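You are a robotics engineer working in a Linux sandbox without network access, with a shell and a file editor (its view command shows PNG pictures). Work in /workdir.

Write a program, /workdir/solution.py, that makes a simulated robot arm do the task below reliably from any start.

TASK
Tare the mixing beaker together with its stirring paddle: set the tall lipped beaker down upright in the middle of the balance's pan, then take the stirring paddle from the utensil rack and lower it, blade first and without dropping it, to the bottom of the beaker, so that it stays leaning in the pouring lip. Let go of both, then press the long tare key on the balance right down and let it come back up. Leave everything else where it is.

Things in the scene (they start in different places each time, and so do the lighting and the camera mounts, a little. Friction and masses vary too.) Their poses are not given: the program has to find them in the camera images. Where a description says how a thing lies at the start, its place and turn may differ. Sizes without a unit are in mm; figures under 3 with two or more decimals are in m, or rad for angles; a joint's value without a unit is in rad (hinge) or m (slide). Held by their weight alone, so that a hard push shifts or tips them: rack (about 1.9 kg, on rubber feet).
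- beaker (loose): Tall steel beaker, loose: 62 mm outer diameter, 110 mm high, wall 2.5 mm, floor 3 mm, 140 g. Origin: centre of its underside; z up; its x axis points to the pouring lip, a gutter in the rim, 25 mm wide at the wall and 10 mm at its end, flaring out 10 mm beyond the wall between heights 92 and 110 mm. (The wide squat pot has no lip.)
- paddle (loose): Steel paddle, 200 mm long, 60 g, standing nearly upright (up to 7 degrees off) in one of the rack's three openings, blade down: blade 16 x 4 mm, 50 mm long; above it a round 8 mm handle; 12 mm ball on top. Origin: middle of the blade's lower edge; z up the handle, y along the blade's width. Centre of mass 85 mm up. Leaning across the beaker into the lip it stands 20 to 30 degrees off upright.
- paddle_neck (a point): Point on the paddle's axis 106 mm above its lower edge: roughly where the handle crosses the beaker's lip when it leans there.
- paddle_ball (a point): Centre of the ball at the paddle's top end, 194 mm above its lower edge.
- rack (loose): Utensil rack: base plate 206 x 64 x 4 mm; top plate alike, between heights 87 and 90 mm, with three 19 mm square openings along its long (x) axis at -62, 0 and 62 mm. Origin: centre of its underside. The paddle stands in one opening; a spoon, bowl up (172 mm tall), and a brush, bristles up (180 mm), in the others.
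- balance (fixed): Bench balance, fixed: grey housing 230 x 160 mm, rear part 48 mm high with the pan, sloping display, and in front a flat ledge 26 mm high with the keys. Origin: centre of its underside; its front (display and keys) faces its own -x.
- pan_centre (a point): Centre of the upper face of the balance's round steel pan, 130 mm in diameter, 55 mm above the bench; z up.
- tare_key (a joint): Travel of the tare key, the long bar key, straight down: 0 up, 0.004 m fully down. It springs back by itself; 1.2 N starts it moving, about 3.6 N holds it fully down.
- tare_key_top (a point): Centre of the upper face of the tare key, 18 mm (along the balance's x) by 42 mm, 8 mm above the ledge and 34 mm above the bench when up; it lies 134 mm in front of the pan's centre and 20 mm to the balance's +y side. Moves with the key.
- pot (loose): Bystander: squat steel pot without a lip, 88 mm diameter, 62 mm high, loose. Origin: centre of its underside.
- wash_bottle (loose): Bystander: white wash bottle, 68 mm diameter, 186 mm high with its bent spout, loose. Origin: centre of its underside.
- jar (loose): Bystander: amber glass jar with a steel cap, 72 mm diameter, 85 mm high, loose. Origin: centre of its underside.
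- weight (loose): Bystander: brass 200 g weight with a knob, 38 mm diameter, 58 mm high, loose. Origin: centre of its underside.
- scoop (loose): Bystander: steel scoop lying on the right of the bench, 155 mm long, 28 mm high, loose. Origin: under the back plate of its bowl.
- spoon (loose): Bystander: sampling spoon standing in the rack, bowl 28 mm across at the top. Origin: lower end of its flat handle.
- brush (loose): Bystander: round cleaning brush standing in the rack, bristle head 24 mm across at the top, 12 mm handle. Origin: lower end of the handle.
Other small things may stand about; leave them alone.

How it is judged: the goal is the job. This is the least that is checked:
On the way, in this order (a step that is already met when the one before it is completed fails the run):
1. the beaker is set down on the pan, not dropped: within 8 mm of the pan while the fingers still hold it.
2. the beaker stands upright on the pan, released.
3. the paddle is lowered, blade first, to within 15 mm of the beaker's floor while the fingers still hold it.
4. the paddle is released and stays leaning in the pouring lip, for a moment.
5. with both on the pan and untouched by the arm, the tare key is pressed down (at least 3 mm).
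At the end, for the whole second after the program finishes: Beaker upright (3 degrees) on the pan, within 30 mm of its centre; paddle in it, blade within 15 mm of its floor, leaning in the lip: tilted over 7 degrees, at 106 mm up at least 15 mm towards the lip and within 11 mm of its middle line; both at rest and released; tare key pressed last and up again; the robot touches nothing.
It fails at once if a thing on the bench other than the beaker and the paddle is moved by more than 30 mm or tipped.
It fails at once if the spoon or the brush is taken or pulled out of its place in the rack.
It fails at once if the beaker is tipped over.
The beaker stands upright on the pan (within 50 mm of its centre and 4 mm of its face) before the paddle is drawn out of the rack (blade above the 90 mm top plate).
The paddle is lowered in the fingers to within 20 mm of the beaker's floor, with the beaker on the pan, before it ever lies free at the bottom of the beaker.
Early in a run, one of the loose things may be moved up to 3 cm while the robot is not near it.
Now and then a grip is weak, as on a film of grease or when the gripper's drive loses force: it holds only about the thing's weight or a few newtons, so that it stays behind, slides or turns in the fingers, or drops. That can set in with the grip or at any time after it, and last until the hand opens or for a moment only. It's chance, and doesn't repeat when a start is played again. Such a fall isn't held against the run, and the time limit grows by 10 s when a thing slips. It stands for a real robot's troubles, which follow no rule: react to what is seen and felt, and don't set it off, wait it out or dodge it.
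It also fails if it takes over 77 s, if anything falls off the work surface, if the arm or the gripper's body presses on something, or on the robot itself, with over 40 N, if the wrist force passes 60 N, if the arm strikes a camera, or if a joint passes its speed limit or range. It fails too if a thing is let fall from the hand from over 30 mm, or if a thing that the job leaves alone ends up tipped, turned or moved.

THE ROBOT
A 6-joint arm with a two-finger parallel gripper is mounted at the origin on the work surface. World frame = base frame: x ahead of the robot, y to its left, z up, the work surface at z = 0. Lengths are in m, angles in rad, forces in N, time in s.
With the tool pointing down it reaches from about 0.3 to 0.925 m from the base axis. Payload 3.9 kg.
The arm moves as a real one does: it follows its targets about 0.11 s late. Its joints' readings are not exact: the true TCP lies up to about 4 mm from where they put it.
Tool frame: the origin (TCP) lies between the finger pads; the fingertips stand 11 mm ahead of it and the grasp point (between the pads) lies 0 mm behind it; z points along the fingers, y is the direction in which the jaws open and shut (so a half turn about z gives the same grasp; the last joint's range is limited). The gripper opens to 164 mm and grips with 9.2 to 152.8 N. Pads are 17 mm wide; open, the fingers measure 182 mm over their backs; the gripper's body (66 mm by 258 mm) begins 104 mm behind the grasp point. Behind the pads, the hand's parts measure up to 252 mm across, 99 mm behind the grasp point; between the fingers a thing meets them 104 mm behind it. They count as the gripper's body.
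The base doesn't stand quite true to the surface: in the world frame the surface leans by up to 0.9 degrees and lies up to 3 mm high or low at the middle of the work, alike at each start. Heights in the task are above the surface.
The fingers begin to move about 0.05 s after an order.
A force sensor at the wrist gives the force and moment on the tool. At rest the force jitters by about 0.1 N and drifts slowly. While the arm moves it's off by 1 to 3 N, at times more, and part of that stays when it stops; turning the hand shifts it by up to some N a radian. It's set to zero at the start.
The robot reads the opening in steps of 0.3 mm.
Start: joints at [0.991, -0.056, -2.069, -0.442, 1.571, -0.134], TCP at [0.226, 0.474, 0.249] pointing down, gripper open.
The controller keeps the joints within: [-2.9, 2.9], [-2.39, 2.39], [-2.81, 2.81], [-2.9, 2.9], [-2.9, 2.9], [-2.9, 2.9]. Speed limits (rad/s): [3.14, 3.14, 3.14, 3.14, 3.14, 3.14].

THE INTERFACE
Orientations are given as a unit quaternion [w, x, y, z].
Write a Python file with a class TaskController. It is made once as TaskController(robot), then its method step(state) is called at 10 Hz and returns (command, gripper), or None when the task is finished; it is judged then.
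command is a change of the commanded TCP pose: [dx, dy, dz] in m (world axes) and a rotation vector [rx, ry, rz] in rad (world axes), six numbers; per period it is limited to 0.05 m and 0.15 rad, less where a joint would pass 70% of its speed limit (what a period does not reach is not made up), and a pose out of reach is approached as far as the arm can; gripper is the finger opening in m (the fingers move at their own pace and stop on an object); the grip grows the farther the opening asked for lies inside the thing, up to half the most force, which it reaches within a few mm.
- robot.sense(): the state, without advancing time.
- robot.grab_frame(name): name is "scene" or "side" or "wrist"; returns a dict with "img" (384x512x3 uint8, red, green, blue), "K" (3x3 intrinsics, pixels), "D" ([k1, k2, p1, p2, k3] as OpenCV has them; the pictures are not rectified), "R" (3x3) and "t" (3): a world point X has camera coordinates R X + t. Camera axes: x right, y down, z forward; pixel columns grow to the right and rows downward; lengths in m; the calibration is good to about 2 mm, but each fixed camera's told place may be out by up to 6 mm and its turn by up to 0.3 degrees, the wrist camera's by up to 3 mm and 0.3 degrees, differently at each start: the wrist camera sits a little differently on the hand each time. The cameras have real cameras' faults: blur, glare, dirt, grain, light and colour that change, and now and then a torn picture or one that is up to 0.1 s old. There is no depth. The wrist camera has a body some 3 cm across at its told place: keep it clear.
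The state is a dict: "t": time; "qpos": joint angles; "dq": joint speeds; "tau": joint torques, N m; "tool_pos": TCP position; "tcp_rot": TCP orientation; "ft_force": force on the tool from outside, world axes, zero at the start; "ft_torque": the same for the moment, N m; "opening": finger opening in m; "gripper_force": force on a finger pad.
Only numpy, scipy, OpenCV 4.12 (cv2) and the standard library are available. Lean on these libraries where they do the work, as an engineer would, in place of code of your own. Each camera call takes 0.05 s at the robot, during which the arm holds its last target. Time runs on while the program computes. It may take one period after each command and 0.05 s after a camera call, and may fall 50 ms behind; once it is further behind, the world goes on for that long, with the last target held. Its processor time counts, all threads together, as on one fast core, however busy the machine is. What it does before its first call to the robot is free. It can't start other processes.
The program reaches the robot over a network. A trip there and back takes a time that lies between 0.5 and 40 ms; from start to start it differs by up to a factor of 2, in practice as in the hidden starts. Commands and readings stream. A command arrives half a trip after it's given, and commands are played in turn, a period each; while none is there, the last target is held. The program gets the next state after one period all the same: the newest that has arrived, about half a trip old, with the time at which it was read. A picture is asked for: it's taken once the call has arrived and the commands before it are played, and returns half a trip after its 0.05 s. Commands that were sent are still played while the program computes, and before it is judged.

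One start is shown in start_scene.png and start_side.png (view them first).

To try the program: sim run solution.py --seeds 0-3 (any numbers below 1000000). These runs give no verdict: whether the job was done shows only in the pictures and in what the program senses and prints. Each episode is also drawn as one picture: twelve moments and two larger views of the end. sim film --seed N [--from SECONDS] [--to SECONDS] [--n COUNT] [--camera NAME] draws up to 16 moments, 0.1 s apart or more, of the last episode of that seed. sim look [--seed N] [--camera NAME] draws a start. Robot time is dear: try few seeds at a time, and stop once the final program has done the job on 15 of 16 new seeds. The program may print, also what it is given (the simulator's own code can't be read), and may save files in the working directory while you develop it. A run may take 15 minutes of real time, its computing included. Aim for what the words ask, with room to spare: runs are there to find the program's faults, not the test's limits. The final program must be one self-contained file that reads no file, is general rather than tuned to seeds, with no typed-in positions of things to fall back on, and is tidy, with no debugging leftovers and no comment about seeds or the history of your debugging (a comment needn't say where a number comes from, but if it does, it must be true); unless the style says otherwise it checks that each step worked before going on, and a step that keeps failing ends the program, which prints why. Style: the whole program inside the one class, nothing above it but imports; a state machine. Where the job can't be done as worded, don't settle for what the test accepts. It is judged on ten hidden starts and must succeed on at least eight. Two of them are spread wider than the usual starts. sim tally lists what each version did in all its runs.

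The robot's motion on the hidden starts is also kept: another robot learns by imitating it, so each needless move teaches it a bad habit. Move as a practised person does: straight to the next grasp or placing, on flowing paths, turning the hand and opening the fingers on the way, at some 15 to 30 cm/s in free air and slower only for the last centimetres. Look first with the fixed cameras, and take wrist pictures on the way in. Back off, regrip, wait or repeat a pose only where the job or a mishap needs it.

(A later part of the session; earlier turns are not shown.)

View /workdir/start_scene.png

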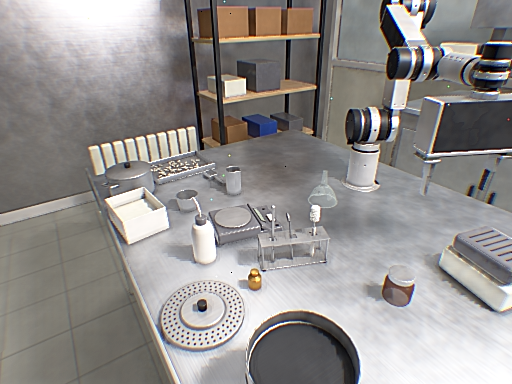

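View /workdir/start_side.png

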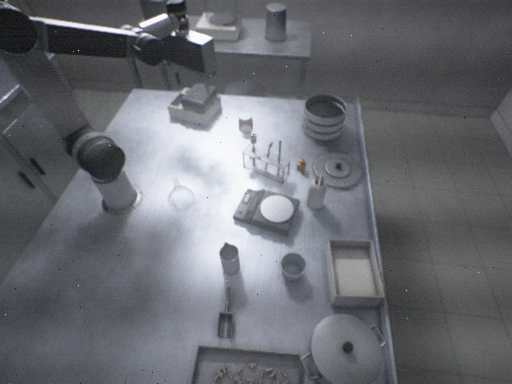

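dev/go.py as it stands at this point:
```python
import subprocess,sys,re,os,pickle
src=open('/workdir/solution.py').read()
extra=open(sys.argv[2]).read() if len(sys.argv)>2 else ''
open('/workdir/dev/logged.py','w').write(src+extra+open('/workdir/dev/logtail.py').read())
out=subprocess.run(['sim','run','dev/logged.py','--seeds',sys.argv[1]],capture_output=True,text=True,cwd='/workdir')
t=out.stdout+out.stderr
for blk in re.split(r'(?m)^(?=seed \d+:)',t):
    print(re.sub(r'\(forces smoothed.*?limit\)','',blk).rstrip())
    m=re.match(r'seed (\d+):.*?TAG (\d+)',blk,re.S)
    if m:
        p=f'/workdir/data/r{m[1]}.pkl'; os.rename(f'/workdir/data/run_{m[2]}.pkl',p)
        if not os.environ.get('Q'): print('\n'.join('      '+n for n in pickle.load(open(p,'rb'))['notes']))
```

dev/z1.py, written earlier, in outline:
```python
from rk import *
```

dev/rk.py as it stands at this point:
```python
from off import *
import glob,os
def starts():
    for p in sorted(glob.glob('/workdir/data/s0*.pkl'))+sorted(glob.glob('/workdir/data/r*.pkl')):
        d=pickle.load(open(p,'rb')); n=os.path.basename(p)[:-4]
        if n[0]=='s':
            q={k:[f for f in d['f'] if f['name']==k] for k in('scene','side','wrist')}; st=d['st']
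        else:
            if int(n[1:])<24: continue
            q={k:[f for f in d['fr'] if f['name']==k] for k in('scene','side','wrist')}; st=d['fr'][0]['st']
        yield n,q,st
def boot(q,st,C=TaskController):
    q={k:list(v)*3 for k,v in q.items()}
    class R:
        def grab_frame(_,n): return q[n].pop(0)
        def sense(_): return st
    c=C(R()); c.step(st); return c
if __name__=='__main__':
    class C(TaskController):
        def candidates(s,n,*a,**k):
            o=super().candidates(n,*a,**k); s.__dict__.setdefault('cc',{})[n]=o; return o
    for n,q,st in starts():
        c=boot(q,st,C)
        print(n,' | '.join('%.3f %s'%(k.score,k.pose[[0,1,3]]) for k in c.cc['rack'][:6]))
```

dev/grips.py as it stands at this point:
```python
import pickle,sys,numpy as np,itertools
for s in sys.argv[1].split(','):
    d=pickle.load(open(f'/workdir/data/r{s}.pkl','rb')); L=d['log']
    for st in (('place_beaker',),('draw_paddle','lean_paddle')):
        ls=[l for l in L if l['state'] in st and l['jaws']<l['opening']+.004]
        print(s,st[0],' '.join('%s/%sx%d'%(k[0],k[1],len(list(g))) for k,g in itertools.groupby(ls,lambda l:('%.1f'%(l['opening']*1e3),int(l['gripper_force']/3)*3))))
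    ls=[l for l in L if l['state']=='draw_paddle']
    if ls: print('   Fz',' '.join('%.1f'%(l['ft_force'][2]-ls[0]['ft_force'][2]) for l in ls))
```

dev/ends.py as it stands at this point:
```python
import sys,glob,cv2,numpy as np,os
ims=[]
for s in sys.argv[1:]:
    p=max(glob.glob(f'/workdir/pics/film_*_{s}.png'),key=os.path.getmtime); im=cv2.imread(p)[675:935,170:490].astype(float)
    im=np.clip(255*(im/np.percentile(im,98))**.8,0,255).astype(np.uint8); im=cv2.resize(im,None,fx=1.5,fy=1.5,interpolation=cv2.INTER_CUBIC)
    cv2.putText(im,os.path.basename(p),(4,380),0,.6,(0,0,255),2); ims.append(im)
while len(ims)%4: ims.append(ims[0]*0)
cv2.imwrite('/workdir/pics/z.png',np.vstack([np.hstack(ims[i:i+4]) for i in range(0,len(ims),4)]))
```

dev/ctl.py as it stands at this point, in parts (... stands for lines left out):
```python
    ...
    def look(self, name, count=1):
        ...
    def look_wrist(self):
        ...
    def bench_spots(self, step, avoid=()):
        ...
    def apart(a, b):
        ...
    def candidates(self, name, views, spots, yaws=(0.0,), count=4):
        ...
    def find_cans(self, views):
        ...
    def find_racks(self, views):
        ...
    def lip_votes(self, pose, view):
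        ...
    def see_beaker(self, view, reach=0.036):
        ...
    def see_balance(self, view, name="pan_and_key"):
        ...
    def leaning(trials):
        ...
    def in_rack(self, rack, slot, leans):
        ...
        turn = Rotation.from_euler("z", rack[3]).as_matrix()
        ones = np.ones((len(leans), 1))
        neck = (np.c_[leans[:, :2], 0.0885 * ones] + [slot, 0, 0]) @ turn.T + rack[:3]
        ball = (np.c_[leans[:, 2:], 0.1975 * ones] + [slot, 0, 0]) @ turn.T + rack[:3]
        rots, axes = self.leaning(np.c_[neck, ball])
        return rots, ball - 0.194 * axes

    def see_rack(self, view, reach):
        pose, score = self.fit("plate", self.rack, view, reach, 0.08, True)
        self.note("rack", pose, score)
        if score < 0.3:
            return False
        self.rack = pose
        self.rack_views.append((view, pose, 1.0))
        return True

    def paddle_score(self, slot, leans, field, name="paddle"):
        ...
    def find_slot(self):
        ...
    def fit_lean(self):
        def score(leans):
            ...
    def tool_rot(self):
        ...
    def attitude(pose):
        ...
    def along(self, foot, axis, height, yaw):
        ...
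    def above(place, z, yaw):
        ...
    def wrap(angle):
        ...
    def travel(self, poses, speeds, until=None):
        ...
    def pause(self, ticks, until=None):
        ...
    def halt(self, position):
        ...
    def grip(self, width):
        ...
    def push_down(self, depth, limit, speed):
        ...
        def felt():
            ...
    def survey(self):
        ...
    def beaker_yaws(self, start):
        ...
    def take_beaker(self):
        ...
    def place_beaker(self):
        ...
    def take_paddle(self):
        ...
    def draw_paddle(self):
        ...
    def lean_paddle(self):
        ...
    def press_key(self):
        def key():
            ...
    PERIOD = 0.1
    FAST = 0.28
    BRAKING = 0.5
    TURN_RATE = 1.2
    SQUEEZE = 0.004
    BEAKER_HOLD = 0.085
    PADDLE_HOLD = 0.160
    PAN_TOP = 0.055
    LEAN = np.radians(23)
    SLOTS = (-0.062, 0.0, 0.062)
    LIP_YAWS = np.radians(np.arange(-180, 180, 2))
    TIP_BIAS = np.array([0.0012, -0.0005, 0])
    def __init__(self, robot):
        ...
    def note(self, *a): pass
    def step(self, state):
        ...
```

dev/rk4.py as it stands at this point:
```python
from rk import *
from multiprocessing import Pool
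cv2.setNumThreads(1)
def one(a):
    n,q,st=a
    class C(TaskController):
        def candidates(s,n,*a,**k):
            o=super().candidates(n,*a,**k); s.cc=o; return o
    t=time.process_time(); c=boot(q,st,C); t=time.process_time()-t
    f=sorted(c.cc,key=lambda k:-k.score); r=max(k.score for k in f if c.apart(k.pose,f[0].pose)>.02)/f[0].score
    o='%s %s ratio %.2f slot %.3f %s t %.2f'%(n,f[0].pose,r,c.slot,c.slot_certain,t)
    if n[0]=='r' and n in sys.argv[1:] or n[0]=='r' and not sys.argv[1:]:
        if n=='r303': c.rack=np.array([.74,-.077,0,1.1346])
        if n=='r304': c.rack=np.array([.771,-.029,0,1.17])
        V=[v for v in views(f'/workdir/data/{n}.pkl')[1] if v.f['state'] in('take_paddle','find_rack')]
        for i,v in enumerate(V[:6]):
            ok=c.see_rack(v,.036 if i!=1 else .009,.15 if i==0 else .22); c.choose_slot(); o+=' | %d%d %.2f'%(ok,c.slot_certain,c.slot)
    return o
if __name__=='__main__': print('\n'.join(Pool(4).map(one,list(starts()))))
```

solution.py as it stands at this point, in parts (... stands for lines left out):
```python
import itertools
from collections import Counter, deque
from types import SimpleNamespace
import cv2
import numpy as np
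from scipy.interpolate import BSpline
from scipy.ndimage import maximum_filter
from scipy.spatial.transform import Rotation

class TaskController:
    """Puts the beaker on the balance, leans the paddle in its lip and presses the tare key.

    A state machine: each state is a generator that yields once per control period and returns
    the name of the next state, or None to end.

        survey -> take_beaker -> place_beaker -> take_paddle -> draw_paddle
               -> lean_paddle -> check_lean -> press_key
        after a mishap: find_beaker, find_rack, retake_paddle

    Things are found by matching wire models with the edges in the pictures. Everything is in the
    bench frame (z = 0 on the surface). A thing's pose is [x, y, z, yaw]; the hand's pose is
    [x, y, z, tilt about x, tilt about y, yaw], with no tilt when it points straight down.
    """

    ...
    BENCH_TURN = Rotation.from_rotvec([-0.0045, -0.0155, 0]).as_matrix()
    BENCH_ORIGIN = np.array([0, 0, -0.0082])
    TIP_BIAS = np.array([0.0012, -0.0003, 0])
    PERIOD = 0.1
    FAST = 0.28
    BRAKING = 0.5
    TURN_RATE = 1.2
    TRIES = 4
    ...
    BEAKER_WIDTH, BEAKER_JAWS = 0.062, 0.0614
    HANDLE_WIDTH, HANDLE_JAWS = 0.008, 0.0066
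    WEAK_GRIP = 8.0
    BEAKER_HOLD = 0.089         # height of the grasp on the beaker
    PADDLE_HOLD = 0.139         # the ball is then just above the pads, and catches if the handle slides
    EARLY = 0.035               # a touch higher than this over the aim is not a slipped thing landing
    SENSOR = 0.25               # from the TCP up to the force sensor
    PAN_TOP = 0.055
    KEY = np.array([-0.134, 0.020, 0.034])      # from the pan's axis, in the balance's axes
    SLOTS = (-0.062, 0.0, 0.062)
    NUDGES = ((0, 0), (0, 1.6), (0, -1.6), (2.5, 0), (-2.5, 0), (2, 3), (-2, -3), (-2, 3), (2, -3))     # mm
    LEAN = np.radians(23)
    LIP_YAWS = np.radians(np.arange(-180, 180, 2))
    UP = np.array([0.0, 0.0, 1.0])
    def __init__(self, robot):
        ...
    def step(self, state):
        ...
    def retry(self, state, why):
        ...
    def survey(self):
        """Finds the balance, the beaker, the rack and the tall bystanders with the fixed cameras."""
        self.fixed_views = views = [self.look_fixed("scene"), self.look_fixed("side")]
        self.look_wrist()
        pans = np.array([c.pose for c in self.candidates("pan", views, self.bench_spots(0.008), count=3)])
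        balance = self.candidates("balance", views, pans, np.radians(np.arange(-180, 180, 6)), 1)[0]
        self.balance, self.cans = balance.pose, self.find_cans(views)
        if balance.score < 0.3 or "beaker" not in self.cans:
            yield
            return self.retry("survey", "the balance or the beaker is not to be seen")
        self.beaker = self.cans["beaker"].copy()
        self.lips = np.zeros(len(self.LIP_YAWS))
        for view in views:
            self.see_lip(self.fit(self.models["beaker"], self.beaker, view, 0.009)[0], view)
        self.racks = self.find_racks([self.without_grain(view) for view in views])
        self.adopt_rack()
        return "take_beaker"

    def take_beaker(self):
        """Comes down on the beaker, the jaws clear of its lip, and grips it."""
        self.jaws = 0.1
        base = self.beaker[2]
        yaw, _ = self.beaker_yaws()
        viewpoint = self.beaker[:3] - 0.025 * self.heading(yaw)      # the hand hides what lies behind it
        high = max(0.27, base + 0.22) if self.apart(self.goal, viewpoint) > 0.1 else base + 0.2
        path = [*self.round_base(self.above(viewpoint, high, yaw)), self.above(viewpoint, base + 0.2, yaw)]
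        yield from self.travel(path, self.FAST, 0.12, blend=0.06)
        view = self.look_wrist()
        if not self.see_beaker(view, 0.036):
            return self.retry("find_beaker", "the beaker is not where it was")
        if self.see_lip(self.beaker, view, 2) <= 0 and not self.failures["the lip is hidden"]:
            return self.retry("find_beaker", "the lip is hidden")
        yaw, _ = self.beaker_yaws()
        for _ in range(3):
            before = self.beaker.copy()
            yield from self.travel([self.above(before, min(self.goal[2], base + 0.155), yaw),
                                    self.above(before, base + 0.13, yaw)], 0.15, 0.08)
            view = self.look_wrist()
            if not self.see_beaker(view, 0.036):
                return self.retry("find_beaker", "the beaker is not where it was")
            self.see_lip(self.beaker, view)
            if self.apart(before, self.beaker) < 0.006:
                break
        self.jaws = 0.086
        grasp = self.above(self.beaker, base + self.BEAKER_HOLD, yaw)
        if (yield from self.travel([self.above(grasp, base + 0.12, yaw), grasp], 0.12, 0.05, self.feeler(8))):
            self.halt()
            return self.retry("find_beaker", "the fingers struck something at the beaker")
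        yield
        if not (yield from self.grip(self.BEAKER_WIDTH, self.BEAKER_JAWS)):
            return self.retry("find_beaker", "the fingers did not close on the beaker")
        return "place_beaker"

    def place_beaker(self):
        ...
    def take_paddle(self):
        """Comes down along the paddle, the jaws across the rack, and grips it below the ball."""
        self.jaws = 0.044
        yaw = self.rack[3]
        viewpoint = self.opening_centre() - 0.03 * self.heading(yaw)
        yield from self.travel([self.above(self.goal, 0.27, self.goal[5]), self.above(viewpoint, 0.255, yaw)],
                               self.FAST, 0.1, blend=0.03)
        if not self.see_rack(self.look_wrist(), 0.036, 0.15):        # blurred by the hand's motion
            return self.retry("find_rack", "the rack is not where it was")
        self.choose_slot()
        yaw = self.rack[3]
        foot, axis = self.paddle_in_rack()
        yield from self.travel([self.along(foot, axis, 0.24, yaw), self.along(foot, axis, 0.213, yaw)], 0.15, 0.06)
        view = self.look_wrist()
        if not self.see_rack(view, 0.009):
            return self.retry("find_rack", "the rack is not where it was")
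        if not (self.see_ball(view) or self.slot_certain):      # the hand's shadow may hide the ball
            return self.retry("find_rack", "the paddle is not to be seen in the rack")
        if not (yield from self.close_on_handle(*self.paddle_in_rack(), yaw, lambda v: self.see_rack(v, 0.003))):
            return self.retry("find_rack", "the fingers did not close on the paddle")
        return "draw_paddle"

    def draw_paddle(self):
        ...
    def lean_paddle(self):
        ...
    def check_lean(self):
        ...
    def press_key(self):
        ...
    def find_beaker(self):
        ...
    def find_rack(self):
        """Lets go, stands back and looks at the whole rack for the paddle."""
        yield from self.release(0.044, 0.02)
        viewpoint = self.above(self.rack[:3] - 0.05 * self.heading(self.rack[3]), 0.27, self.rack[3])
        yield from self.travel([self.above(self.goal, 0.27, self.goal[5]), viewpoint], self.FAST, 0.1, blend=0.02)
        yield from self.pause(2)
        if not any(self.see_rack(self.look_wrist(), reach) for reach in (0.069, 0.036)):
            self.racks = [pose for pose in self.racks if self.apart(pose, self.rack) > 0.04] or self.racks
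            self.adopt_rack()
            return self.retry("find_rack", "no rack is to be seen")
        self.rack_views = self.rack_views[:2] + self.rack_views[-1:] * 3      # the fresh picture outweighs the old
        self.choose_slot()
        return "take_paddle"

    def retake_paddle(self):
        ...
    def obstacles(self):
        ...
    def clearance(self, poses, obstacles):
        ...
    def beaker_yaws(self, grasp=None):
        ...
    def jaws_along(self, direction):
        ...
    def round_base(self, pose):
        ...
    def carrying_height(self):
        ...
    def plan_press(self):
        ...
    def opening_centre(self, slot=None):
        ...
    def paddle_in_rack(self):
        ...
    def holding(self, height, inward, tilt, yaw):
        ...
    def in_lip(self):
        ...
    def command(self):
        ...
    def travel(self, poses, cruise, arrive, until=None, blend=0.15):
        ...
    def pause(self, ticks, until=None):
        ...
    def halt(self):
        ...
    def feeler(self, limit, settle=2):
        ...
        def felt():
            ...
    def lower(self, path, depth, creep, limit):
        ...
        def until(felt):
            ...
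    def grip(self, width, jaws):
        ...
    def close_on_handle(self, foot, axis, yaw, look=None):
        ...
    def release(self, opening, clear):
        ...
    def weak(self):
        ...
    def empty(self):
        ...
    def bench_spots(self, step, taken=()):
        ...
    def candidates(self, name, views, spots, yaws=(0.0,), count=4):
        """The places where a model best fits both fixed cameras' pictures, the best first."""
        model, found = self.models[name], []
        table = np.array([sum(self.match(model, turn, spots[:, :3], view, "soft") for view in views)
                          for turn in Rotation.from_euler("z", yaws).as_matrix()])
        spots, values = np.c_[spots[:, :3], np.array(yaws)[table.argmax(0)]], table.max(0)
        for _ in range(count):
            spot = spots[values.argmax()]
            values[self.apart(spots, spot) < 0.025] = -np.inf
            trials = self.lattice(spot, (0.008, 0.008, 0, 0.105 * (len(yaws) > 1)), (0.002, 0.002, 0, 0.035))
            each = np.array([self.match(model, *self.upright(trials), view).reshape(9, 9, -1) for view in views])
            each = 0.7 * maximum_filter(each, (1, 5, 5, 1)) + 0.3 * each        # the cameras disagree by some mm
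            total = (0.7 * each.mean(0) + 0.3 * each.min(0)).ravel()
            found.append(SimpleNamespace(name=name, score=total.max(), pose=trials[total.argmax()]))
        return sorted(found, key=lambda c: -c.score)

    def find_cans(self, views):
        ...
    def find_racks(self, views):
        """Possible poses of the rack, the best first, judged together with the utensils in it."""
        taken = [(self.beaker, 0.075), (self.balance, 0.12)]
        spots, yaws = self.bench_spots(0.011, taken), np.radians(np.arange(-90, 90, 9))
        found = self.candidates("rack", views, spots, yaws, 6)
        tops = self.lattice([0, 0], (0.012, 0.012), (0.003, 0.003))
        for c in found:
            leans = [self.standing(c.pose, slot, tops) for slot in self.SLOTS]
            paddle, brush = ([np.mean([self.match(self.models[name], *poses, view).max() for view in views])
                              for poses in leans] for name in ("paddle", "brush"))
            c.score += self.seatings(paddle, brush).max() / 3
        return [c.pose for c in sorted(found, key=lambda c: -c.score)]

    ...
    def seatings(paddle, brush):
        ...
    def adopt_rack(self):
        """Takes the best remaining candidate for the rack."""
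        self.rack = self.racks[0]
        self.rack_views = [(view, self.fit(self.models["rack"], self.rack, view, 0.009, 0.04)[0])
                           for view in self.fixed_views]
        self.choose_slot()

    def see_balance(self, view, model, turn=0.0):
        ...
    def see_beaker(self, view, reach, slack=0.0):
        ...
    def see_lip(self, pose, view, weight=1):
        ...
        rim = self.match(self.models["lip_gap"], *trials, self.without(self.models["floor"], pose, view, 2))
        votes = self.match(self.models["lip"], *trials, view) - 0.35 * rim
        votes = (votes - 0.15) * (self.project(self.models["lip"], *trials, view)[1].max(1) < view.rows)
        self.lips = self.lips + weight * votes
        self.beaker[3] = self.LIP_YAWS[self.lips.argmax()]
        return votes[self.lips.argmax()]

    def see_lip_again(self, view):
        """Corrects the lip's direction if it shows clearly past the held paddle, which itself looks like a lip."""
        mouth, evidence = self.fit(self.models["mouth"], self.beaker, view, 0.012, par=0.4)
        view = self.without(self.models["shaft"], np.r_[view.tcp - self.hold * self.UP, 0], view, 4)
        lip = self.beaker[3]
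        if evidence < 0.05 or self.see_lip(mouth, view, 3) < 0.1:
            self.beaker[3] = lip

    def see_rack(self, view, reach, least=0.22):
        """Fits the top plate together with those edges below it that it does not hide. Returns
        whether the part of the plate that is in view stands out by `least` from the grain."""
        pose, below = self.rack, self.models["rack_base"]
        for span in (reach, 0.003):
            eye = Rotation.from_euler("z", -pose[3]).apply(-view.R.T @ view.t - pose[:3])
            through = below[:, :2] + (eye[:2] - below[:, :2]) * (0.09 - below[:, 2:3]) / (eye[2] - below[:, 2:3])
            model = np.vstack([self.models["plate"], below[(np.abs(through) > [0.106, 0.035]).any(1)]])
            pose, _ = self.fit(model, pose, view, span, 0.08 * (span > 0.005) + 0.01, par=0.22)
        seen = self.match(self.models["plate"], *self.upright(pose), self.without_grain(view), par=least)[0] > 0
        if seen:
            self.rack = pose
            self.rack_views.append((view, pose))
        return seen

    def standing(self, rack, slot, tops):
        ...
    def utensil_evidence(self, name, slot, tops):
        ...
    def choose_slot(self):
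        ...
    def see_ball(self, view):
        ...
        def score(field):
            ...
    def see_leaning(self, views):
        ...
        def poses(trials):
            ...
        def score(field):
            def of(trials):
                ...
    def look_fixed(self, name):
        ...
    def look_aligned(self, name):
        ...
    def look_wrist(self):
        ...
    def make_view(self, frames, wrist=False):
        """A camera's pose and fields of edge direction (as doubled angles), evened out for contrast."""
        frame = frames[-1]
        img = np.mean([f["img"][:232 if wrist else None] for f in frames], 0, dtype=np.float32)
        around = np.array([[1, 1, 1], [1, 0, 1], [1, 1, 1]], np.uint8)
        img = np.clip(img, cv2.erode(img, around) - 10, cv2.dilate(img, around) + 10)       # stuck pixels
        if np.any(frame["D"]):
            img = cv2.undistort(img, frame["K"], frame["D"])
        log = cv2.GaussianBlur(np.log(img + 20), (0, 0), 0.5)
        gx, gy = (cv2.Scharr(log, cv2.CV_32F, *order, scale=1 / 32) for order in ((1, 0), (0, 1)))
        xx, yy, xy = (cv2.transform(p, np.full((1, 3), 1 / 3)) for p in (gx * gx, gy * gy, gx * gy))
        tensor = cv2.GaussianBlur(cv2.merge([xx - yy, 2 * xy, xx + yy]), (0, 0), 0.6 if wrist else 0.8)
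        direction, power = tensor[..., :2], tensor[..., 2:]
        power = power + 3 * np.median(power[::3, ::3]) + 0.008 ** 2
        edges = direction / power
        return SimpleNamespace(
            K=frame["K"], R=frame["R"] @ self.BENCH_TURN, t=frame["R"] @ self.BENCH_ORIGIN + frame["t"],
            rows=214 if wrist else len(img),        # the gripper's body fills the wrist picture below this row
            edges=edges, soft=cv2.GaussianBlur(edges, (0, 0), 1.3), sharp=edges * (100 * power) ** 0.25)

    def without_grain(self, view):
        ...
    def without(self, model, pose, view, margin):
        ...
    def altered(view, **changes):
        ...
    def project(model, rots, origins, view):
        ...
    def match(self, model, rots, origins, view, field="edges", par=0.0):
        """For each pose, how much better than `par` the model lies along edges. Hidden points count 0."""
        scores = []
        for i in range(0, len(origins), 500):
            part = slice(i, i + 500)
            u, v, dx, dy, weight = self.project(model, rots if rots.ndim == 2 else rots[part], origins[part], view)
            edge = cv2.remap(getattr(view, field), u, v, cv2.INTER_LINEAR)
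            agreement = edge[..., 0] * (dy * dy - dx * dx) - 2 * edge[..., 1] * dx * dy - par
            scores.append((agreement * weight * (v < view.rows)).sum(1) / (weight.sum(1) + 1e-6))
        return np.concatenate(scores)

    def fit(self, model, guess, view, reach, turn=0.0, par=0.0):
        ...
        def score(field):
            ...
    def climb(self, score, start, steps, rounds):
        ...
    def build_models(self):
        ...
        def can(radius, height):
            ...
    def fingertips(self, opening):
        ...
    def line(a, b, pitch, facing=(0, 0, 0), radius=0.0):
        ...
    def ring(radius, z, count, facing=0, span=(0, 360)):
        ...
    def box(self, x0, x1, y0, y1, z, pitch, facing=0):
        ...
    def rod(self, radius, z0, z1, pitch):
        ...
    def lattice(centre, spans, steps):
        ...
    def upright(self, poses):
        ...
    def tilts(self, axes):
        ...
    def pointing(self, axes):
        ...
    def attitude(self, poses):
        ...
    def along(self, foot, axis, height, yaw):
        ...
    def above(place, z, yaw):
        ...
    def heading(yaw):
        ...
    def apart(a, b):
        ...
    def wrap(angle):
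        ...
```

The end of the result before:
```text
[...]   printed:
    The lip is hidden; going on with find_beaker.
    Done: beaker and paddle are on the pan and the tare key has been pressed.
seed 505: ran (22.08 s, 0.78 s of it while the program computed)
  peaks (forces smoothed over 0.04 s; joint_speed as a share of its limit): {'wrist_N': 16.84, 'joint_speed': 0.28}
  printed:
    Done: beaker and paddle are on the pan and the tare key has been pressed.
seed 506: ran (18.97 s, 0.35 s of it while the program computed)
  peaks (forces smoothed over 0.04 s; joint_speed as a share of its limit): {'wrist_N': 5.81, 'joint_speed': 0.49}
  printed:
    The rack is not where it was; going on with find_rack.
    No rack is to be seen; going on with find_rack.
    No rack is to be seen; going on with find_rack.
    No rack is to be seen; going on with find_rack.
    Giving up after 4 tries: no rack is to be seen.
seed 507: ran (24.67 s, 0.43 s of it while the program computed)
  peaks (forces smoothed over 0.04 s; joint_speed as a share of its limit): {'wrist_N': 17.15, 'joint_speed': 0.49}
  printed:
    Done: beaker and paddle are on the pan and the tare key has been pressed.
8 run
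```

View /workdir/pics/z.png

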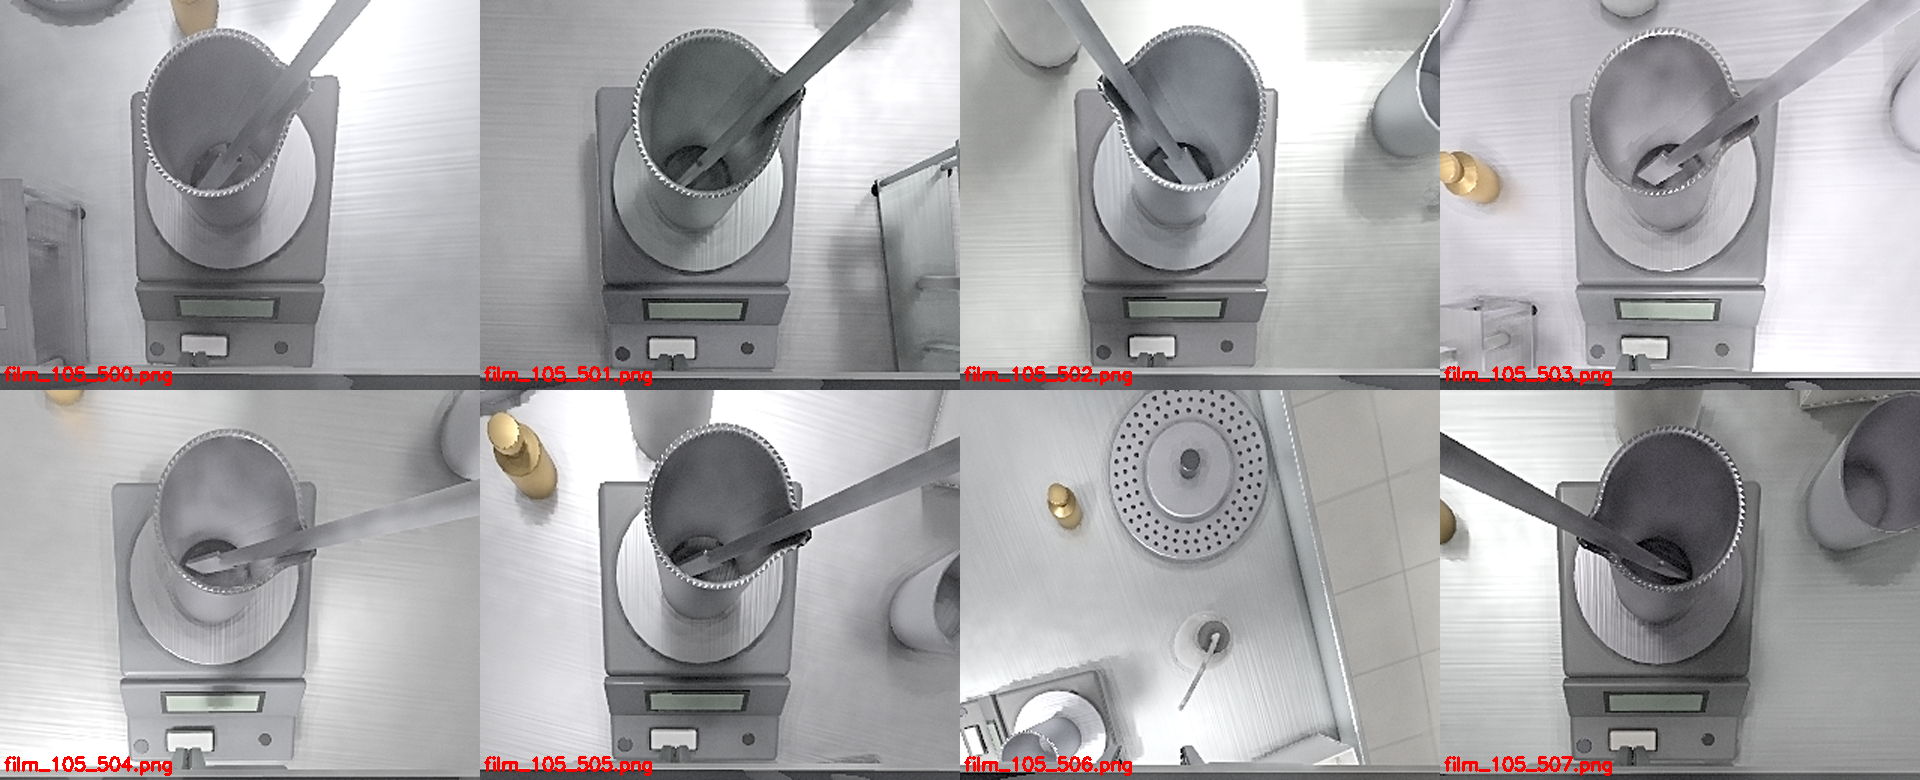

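```bash
cd /workdir && python3 dev/go.py 506-506; python3 dev/go.py 502-502 | head -32;  python3 dev/go.py 504-504 | head -24; python3 - <<'E'
import pickle,cv2,numpy as np
ims=[]
for s,sts,n in ((506,('take_paddle','find_rack'),2),(502,('take_paddle','find_rack'),2),(504,('take_beaker','find_beaker'),2)):
    d=pickle.load(open(f'/workdir/data/r{s}.pkl','rb'))
    F=[d['fr'][0],d['fr'][2]]+[f for f in d['fr'][5:] if f['name']=='wrist' and f['state'] in sts][:n]
    for f in F:
        im=f['img'][:,:,::-1].copy()
        if f['name']=='wrist': im=cv2.resize(im[33:225,128:384],None,fx=2,fy=2,interpolation=cv2.INTER_CUBIC)
        cv2.putText(im,'%d %.1f %s'%(s,f['st']['t'],f['state']),(4,20),0,.6,(0,255,255),1); ims.append(im)
cv2.imwrite('/workdir/pics/z.png',np.vstack([np.hstack(ims[i:i+4]) for i in range(0,len(ims),4)]))
E
```

View /workdir/pics/z.png

```text

seed 506: ran (19.19 s, 0.41 s of it while the program computed)
  peaks : {'wrist_N': 4.81, 'joint_speed': 0.49}
  printed:
    The rack is not where it was; going on with find_rack.
    No rack is to be seen; going on with find_rack.
    No rack is to be seen; going on with find_rack.
    No rack is to be seen; going on with find_rack.
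    Giving up after 4 tries: no rack is to be seen.
    TAG 50390700
seed 506 drawn, picture: /workdir/pics/film_106_506.png
1 run
        0.0 lip -98 0.5069
        0.0 lip -100 0.3629
        0.0 survey [ 0.622   0.006   0.     -0.0697] [ 0.54    0.414   0.     -1.7453] [ 0.475  -0.413   0.     -0.5233] 0
        0.0 == take_beaker
        2.1 beaker True [ 0.5222  0.4305  0.     -1.7453] 0.05106
        2.1 lip -100 0.4067
        2.7 beaker True [ 0.5215  0.4332  0.     -1.7453] 0.1626
        2.7 lip -100 -0
        3.8 == place_beaker
        5.8 balance [ 0.6252 -0.002   0.     -0.0697] 0.03263
        7.0 halt [625.5466  -1.6078 144.6547] 1.838
        7.6 beaker True [ 0.6255 -0.0016  0.055  -1.9364] 0.1846
        7.6 == take_paddle
        9.4 rack False [ 0.475  -0.413   0.     -0.5233] -0.003208 hole [ 475. -413.]
        9.4 RETRY the rack is not where it was
        9.4 == find_rack
        9.9 rack False [ 0.475  -0.413   0.     -0.5233] 0.01709 hole [ 475. -413.]
        9.9 rack False [ 0.475  -0.413   0.     -0.5233] 0.0125 hole [ 475. -413.]
        9.9 slot 0 False [-10.  -6.] [-0.49 -0.12 -0.49] [-0.51 -0.2  -0.51]
        9.9 survey [ 0.6252 -0.002   0.     -0.0697] [ 0.6255 -0.0016  0.055  -1.9364] [ 0.833  -0.019   0.      1.4137] 0
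        9.9 RETRY no rack is to be seen
       12.1 rack False [ 0.833  -0.019   0.      1.4137] -0.009095 hole [833. -19.]
       12.1 rack False [ 0.833  -0.019   0.      1.4137] 0.02103 hole [833. -19.]
       12.1 slot 0 False [0. 0.] [-0.43 -0.34 -0.49] [-0.59 -0.56 -0.6 ]
       12.1 survey [ 0.6252 -0.002   0.     -0.0697] [ 0.6255 -0.0016  0.055  -1.9364] [ 0.522   0.508   0.     -1.2216] 0
       12.1 RETRY no rack is to be seen
       15.0 rack False [ 0.522   0.508   0.     -1.2216] 0.01286 hole [522. 508.]
       15.0 rack False [ 0.522   0.508   0.     -1.2216] 0.006309 hole [522. 508.]
       15.0 slot 0.062 False [ 6. 18.] [-0.45 -0.51 -0.34] [-0.55 -0.49 -0.44]
       15.0 survey [ 0.6252 -0.002   0.     -0.0697] [ 0.6255 -0.0016  0.055  -1.9364] [0.773  0.035  0.     1.2566] 0.062
       15.0 RETRY no rack is to be seen
       17.6 rack False [0.773  0.035  0.     1.2566] 0.008902 hole [792.1591  93.9655]
       17.6 rack False [0.773  0.035  0.     1.2566] 0.01369 hole [792.1591  93.9655]
       17.6 slot 0.062 False [ 6. 18.] [-0.45 -0.51 -0.34] [-0.55 -0.49 -0.44]
       17.6 survey [ 0.6252 -0.002   0.     -0.0697] [ 0.6255 -0.0016  0.055  -1.9364] [0.773  0.035  0.     1.2566] 0.062
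       17.6 RETRY no rack is to be seen
       17.6 == None
       17.6 mount [-2.8  0.   0. ]

seed 502: ran (22.62 s, 0.41 s of it while the program computed)
  peaks : {'wrist_N': 18.01, 'joint_speed': 0.36}
  printed:
    Done: beaker and paddle are on the pan and the tare key has been pressed.
    TAG 50913831
seed 502 drawn, picture: /workdir/pics/film_107_502.png
1 run
        0.0 lip 88 0.5025
        0.0 lip 86 0.26
        0.0 survey [ 0.678 -0.016  0.    -0.035] [0.494 0.314 0.    1.501] [ 0.52  -0.367  0.    -0.035] -0.062
        0.0 == take_beaker
        2.1 beaker True [0.4743 0.2978 0.     1.501 ] 0.373
        2.1 lip 84 0.4189
        2.6 beaker True [0.474  0.2993 0.     1.4661] 0.267
        2.6 lip 92 0.4221
        3.7 == place_beaker
        5.5 balance [ 0.6765 -0.012   0.     -0.035 ] 0.1255
        6.6 halt [676.8608 -11.627  144.6738] 3.201
        7.2 beaker True [ 0.6769 -0.0116  0.055   1.3007] 0.202
        7.2 == take_paddle
        9.1 rack True [ 0.5167 -0.3672  0.     -0.05  ] 0.1625 hole [ 454.8275 -364.1513]
        9.1 slot -0.062 True [0. 0.] [ 0.13 -0.36 -0.52] [-0.58  0.66 -0.73]
        9.6 rack True [ 0.5112 -0.366   0.     -0.045 ] 0.3256 hole [ 449.3128 -363.2109]
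        9.6 ball True -0.062 [ 3.   -0.25] 0.4369
       10.5 rack True [ 0.513  -0.3657  0.     -0.0425] 0.3642 hole [ 451.056  -363.1158]
       11.0 == draw_paddle
       12.3 == lean_paddle
       14.4 lip 72 0.3774
       16.3 halt [689.6999  25.3646 188.7426] 4.981
       17.1 press [ 0.5433  0.0127  0.045   0.     -0.     -0.035 ]
       17.1 == check_lean

seed 504: ran (25.47 s, 0.47 s of it while the program computed)
  peaks : {'wrist_N': 19.5, 'joint_speed': 0.37}
  printed:
    The lip is hidden; going on with find_beaker.
    Done: beaker and paddle are on the pan and the tare key has been pressed.
    TAG 50362151
seed 504 drawn, picture: /workdir/pics/film_108_504.png
1 run
        0.0 lip 62 0.2232
        0.0 lip -50 0.5387
        0.0 survey [0.602  0.048  0.     0.1047] [ 0.424  -0.276   0.     -0.8727] [0.446  0.445  0.     0.3142] 0.062
        0.0 == take_beaker
        3.8 beaker True [ 0.443  -0.298   0.     -0.8727] 0.2786
        3.8 lip -50 -0
        3.8 RETRY the lip is hidden
        3.8 == find_beaker
        4.6 lip -52 0.27
        4.6 == take_beaker
        4.9 beaker True [ 0.441  -0.2998  0.     -0.9076] 0.3102
        4.9 lip -46 0.3087
        5.6 beaker True [ 0.4435 -0.2973  0.     -0.8029] 0.2536
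        5.6 lip -46 -0
        6.6 == place_beaker
```

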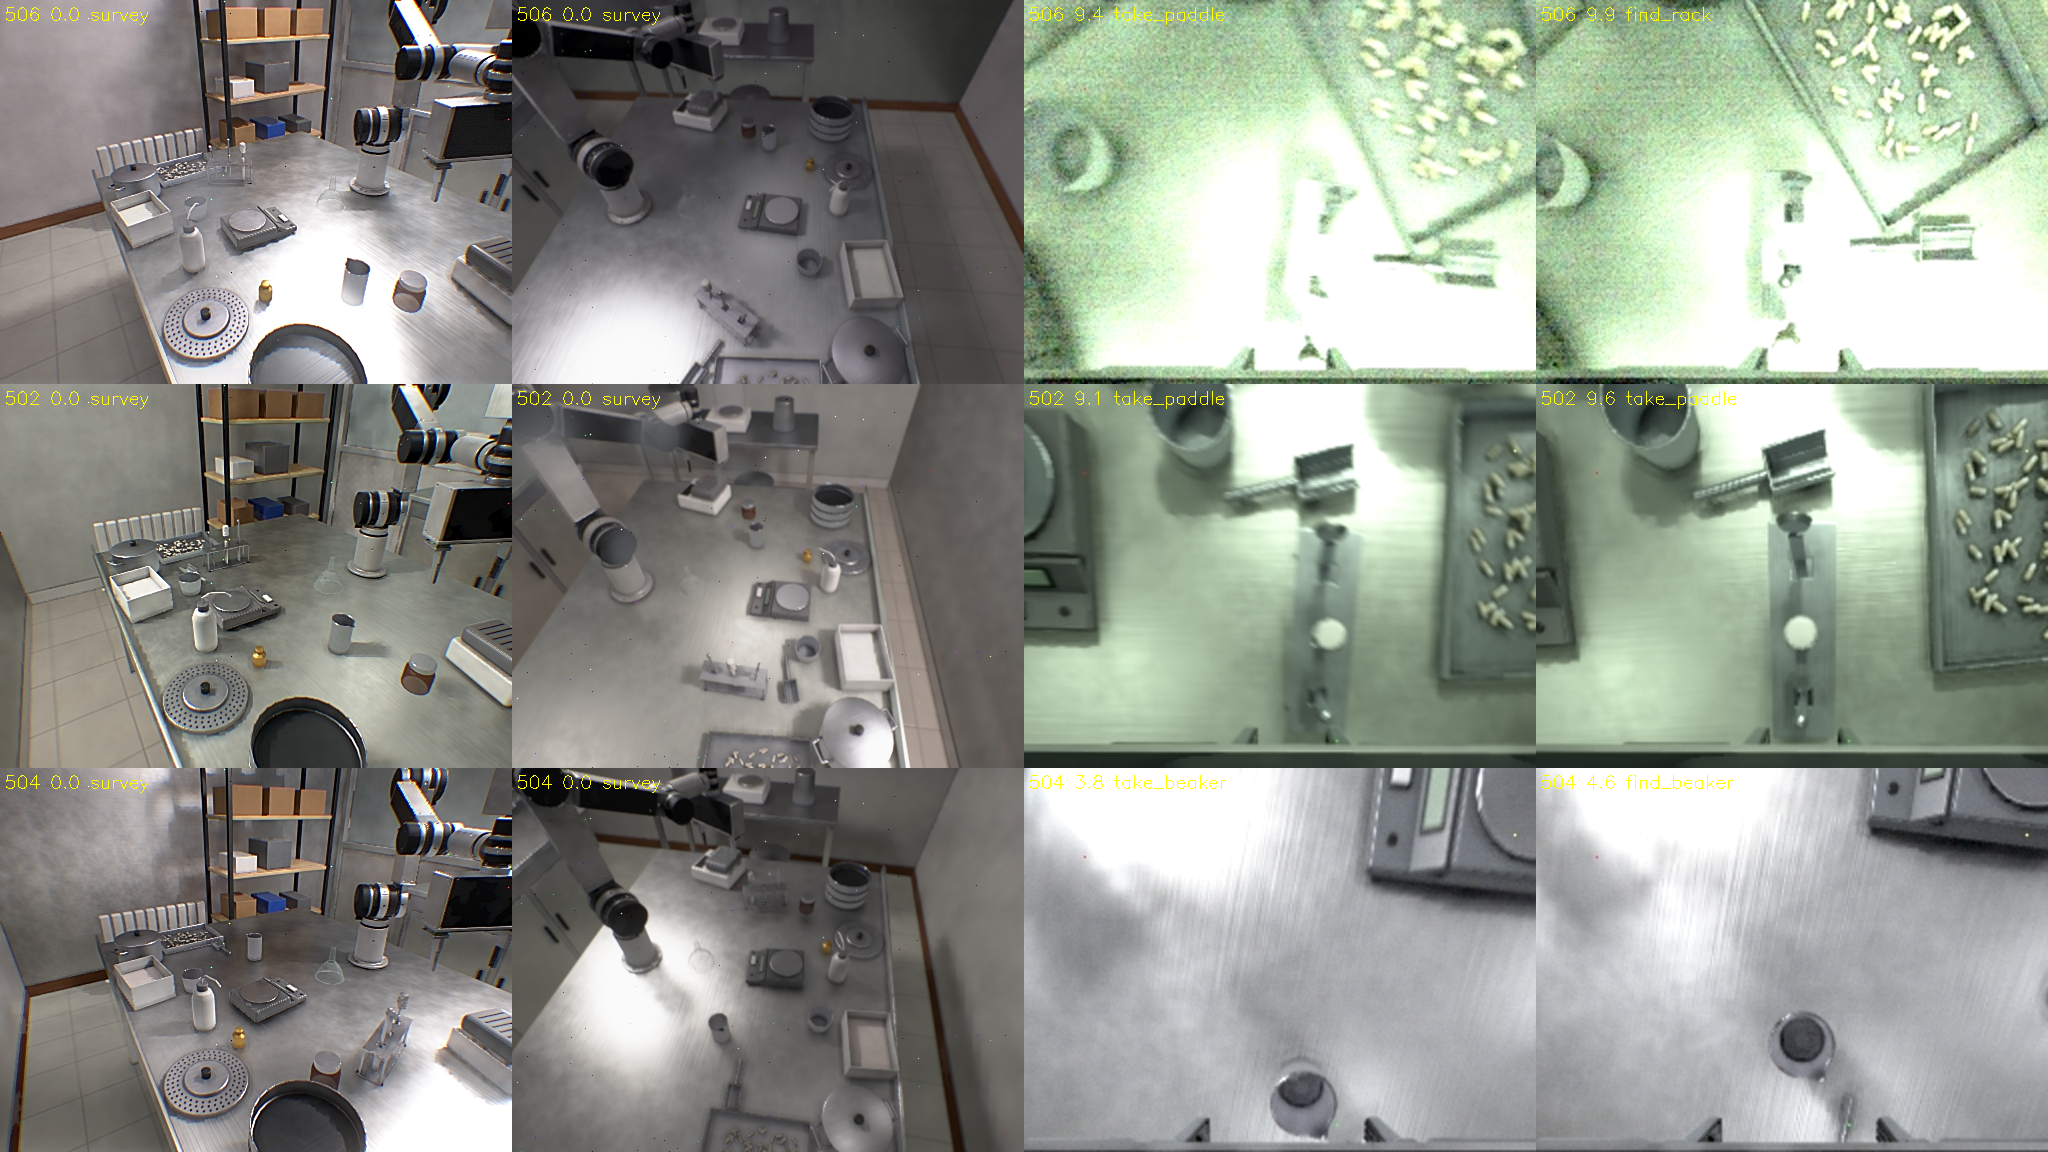

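```bash
cd /workdir/dev && cat > z3.py <<'E'
from z1 import *
n,q,st=[x for x in starts() if x[0]=='r506'][0]
class C(TaskController):
    def candidates(s,n,*a,**k):
        o=super().candidates(n,*a,**k); s.cc=o; return o
c=boot(q,st,C); print(sorted(round(k.score,2) for k in c.cc),[p for v,p in c.rack_views],c.slot,c.slot_certain); r0=c.rack.copy(); ims=[]
_,V,d=views('/workdir/data/r506.pkl'); V=[v for v in V if 9<v.f['st']['t']<10]
for v in V:
    c.rack=r0.copy(); c.see_rack(v,.036,-1); im=cv2.undistort(v.f['img'],v.f['K'],v.f['D'])
    u,w,*_=c.project(c.models['plate'],*c.upright(c.rack),v); vis=w<v.rows
    sat=(cv2.erode(im.min(2),np.ones((3,3)))>245)[w.round().astype(int),u.round().astype(int)]
    e=c.match(c.models['plate'],*c.upright(c.rack),c.without_grain(v))[0]
    print(c.rack*1e3,e/vis.mean(),(vis&~sat).mean(),e/(vis&~sat).mean(),im[200,256],np.median(im[:214]))
    ims+= [draw(c,v,im,'plate',c.rack,55,5)]
e=np.linalg.norm(v.edges,axis=2); ims.append(draw(c,v,np.dstack([e*255]*3),'plate',c.rack,55,5,False))
cv2.imwrite('/workdir/pics/z.png',np.hstack(ims))
E
python3 z3.py
```

View /workdir/pics/z.png

```text
[np.float32(0.18), np.float32(0.19), np.float32(0.19), np.float32(0.22), np.float32(0.23), np.float32(0.33)] [array([ 0.48, -0.41,  0.  , -0.46]), array([ 0.47, -0.41,  0.  , -0.5 ])] 0.0 False
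[ 481.75 -403.75    0.   -508.32] 0.10872750319540501 0.5507246376811594 0.17167500504537633 [255 255 255] 189.0
[ 483.75 -401.25    0.   -588.32] 0.19690408238342832 0.644927536231884 0.2787630829248536 [175 200 153] 189.0
[ 482.25 -401.75    0.   -560.82] 0.19157634945366328 0.6666666666666666 0.26445865631103516 [175 208 157] 191.0
```

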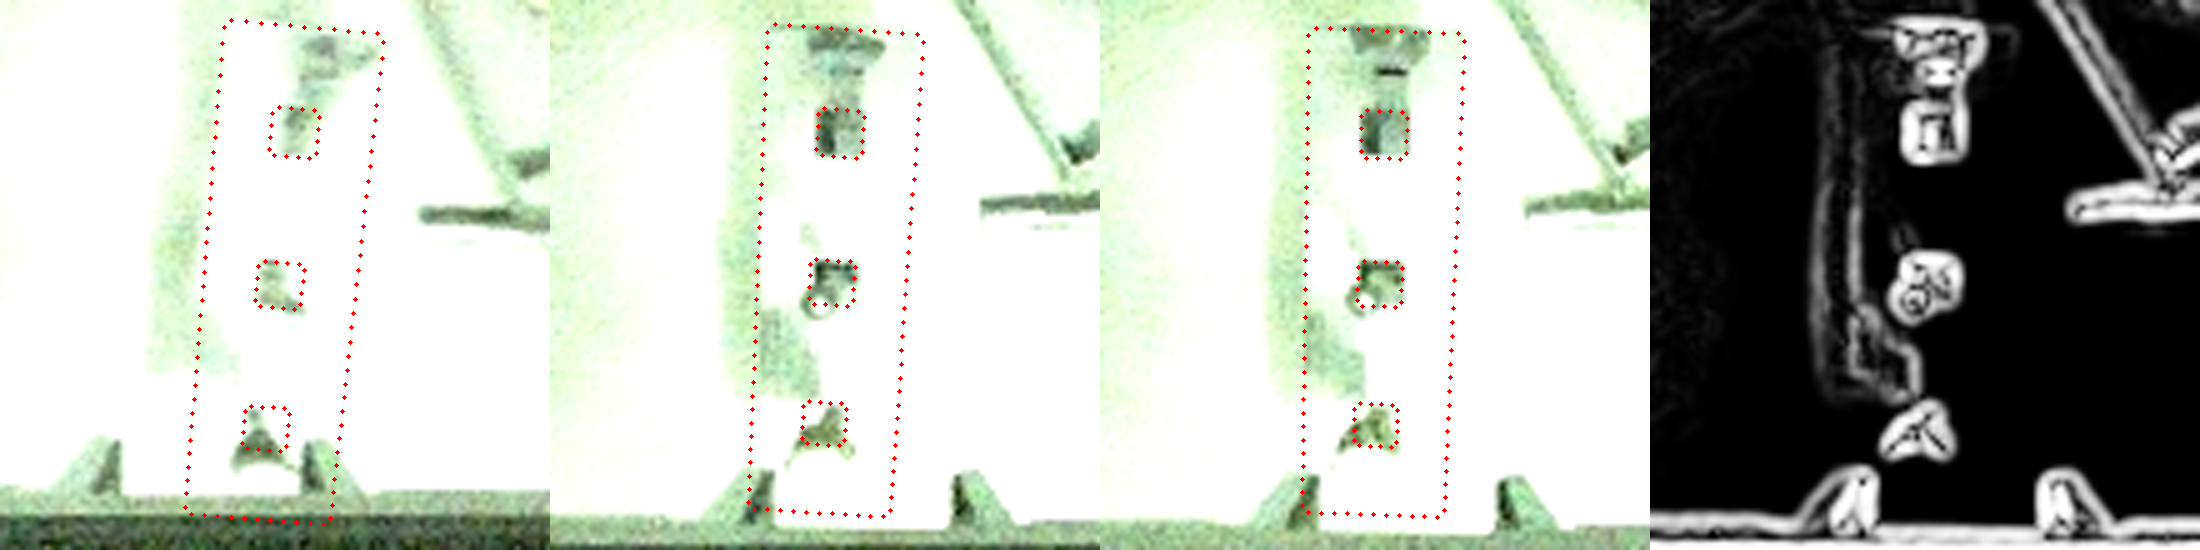

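```bash
cd /workdir && cp solution.py dev/sol_v22.py && python3 - <<'E'
s=open('solution.py').read()
def rep(a,b):
    global s
    assert s.count(a)==1,a; s=s.replace(a,b)
rep('''        self.racks = self.find_racks([self.without_grain(view) for view in views])
''','''        self.racks = self.find_racks([self.without_grain(view) for view in views])
''')
rep('''"""Possible poses of the rack, the best first''','''"""Candidates for the rack, the best first''')
rep('''        return [c.pose for c in sorted(found, key=lambda c: -c.score)]
''','''        return sorted(found, key=lambda c: -c.score)
''')
rep('''        self.rack = self.racks[0]
''','''        best = self.racks[0]
        rivals = [c.score for c in self.racks if self.apart(c.pose, best.pose) > 0.04]
        self.rack, self.rack_certain = best.pose, max(rivals, default=np.inf) < 0.85 * best.score
''')
rep('''self.racks = [pose for pose in self.racks if self.apart(pose, self.rack) > 0.04] or self.racks''',
'''self.racks = [c for c in self.racks if self.apart(c.pose, self.rack) > 0.04] or self.racks''')
rep('''    def see_rack(self, view, reach, least=0.22):
        """Fits the top plate together with those edges below it that it does not hide. Returns
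        whether the part of the plate that is in view stands out by `least` from the grain."""''',
'''    def see_rack(self, view, reach):
        """Fits the top plate together with those edges below it that it does not hide. Returns whether
        the plate stands out from the grain, if only faintly where the fixed cameras left no doubt."""''')
rep('''        seen = self.match(self.models["plate"]''','''        least = 0.13 if self.rack_certain else 0.22
        seen = self.match(self.models["plate"]''')
rep('''self.see_rack(self.look_wrist(), 0.036, 0.15):        # blurred by the hand's motion''','''self.see_rack(self.look_wrist(), 0.036):''')
rep('''        if self.see_lip(self.beaker, view, 2) <= 0 and not self.failures["the lip is hidden"]:
            return self.retry("find_beaker", "the lip is hidden")
''','''        self.see_lip(self.beaker, view, 2)
        if not self.lip_certain() and not self.failures["the lip is not to be made out"]:
            return self.retry("find_beaker", "the lip is not to be made out")
''')
rep('''    def see_lip_again(''','''    def lip_certain(self):
        others = self.lips[np.abs(self.wrap(self.LIP_YAWS - self.beaker[3])) > 0.45]
        return self.lips.max() > others.max() + 0.5

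    def see_lip_again(''')
rep('''            edges=edges, soft=''','''            exposed=(cv2.erode(cv2.min(cv2.min(img[..., 0], img[..., 1]), img[..., 2]), around) < 248).astype(np.uint8),
            edges=edges, soft=''')
rep('''        """For each pose, how much better than `par` the model lies along edges. Hidden points count 0."""''',
'''        """For each pose, how much better than `par` the model lies along edges.
        Points that are hidden, or burnt out by glare, count 0."""''')
rep('''            agreement = edge[..., 0] * (dy * dy - dx * dx) - 2 * edge[..., 1] * dx * dy - par
''','''            agreement = edge[..., 0] * (dy * dy - dx * dx) - 2 * edge[..., 1] * dx * dy
            if par:
                agreement -= par * cv2.remap(view.exposed, u, v, cv2.INTER_NEAREST, borderValue=1)
''')
rep("cv2.erode(cv2.min(cv2.min(img[..., 0], img[..., 1]), img[..., 2]), around) < 248).astype(np.uint8),","cv2.erode(img.min(2), around) < 248).astype(np.float32),")
open('solution.py','w').write(s)
E
cd dev; cat > reg.py <<'E'
# replay the wrist pictures of logged runs through the old and the new program
from rk import *
from multiprocessing import Pool
import sol_v22, off
cv2.setNumThreads(1)
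def one(a):
    n,q,st=a; _,V,d=views(f'/workdir/data/{n}.pkl'); N=d['notes']; o=n; res=[]
    for C in (sol_v22.TaskController,TaskController):
        c=boot(q,st,C); r=[]; t=''
        for k,v in enumerate([v for v in V if v.f['state']=='take_beaker'][:2]):
            e=c.fit(c.models['mouth'],c.beaker,v,.036,par=.4)[1]; c.see_beaker(v,.036); c.see_lip(c.beaker,v,2-k); r+=list(c.beaker[:2]); t+=' bk %.2f'%e
            if k==0 and C is TaskController: t+=' lip%d'%c.lip_certain()
        for k,v in enumerate([v for v in V if v.f['state'] in('take_paddle','find_rack')][:3]):
            if C is TaskController: ok=c.see_rack(v,(.036,.009,.003)[k]); t+=' rk%d%d'%(c.rack_certain,ok)
            else: c.see_rack(v,(.036,.009,.003)[k],-1)
            if k==0: c.choose_slot(); t+=' s%d'%c.slot_certain
            r+=list(c.opening_centre()[:2])
        res.append(np.array(r))
    return o+t+'  diff %.1f'%(np.abs(res[0]-res[1]).max()*1e3)
print('\n'.join(Pool(4).map(one,[x for x in starts() if x[0][0]=='r'])))
E
python3 reg.py
```

```text
r100 bk 0.39 lip1 bk 0.31 rk11 s1 rk11 rk11  diff 1.9
r101 bk 0.44 lip1 bk 0.36 rk11 s1 rk11 rk11  diff 0.0
r102 bk 0.39 lip1 bk 0.21 rk11 s1 rk11 rk11  diff 0.0
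r103 bk 0.32 lip1 bk 0.28 rk11 s0 rk11 rk11  diff 0.0
r104 bk 0.50 lip1 bk 0.35 rk11 s1 rk11 rk11  diff 0.0
r105 bk 0.47 lip1 bk 0.39 rk11 s1 rk11 rk11  diff 0.0
r200 bk 0.41 lip1 bk 0.30 rk11 s1 rk11 rk11  diff 14.0
r201 bk 0.45 lip1 bk 0.25 rk11 s1 rk11 rk11  diff 0.0
r202 bk 0.44 lip1 bk 0.23 rk11 s1 rk11 rk11  diff 0.0
r203 bk 0.42 lip1 bk 0.40 rk11 s1 rk11 rk11  diff 0.0
r204 bk 0.42 lip1 bk 0.29 rk11 s1 rk11 rk11  diff 0.0
r205 bk 0.44 lip1 bk 0.28 rk11 s1 rk11 rk11  diff 0.0
r206 bk 0.38 lip1 bk 0.25 rk11 s1 rk11 rk11  diff 0.0
r207 bk 0.44 lip1 bk 0.27 rk11 s0 rk11 rk11  diff 0.2
r208 bk 0.41 lip1 bk 0.16 rk11 s0 rk11 rk11  diff 0.0
r209 bk 0.40 lip1 bk 0.30 rk11 s1 rk11 rk11  diff 0.0
r210 bk 0.41 lip1 bk 0.36 rk11 s1 rk11 rk11  diff 0.0
r211 bk 0.37 lip1 bk 0.33 rk11 s1 rk11 rk11  diff 0.0
r303 bk 0.40 lip1 bk 0.43 rk11 s1 rk11 rk11  diff 0.0
r304 bk 0.43 lip1 bk 0.31 rk11 s1 rk11 rk11  diff 0.5
r307 bk 0.25 lip1 bk 0.21 rk11 s1 rk11 rk11  diff 0.0
r402 bk 0.40 lip1 bk 0.29 rk11 s1 rk11 rk11  diff 0.0
r405 bk 0.45 lip1 bk 0.45 rk11 s1 rk11 rk11  diff 0.0
r502 bk 0.37 lip1 bk 0.27 rk11 s1 rk11 rk11  diff 0.0
r504 bk 0.28 lip1 bk 0.31 rk11 s1 rk11 rk11  diff 0.8
r506 bk 0.05 lip1 bk 0.16 rk11 s0 rk11 rk11  diff 55.2
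```

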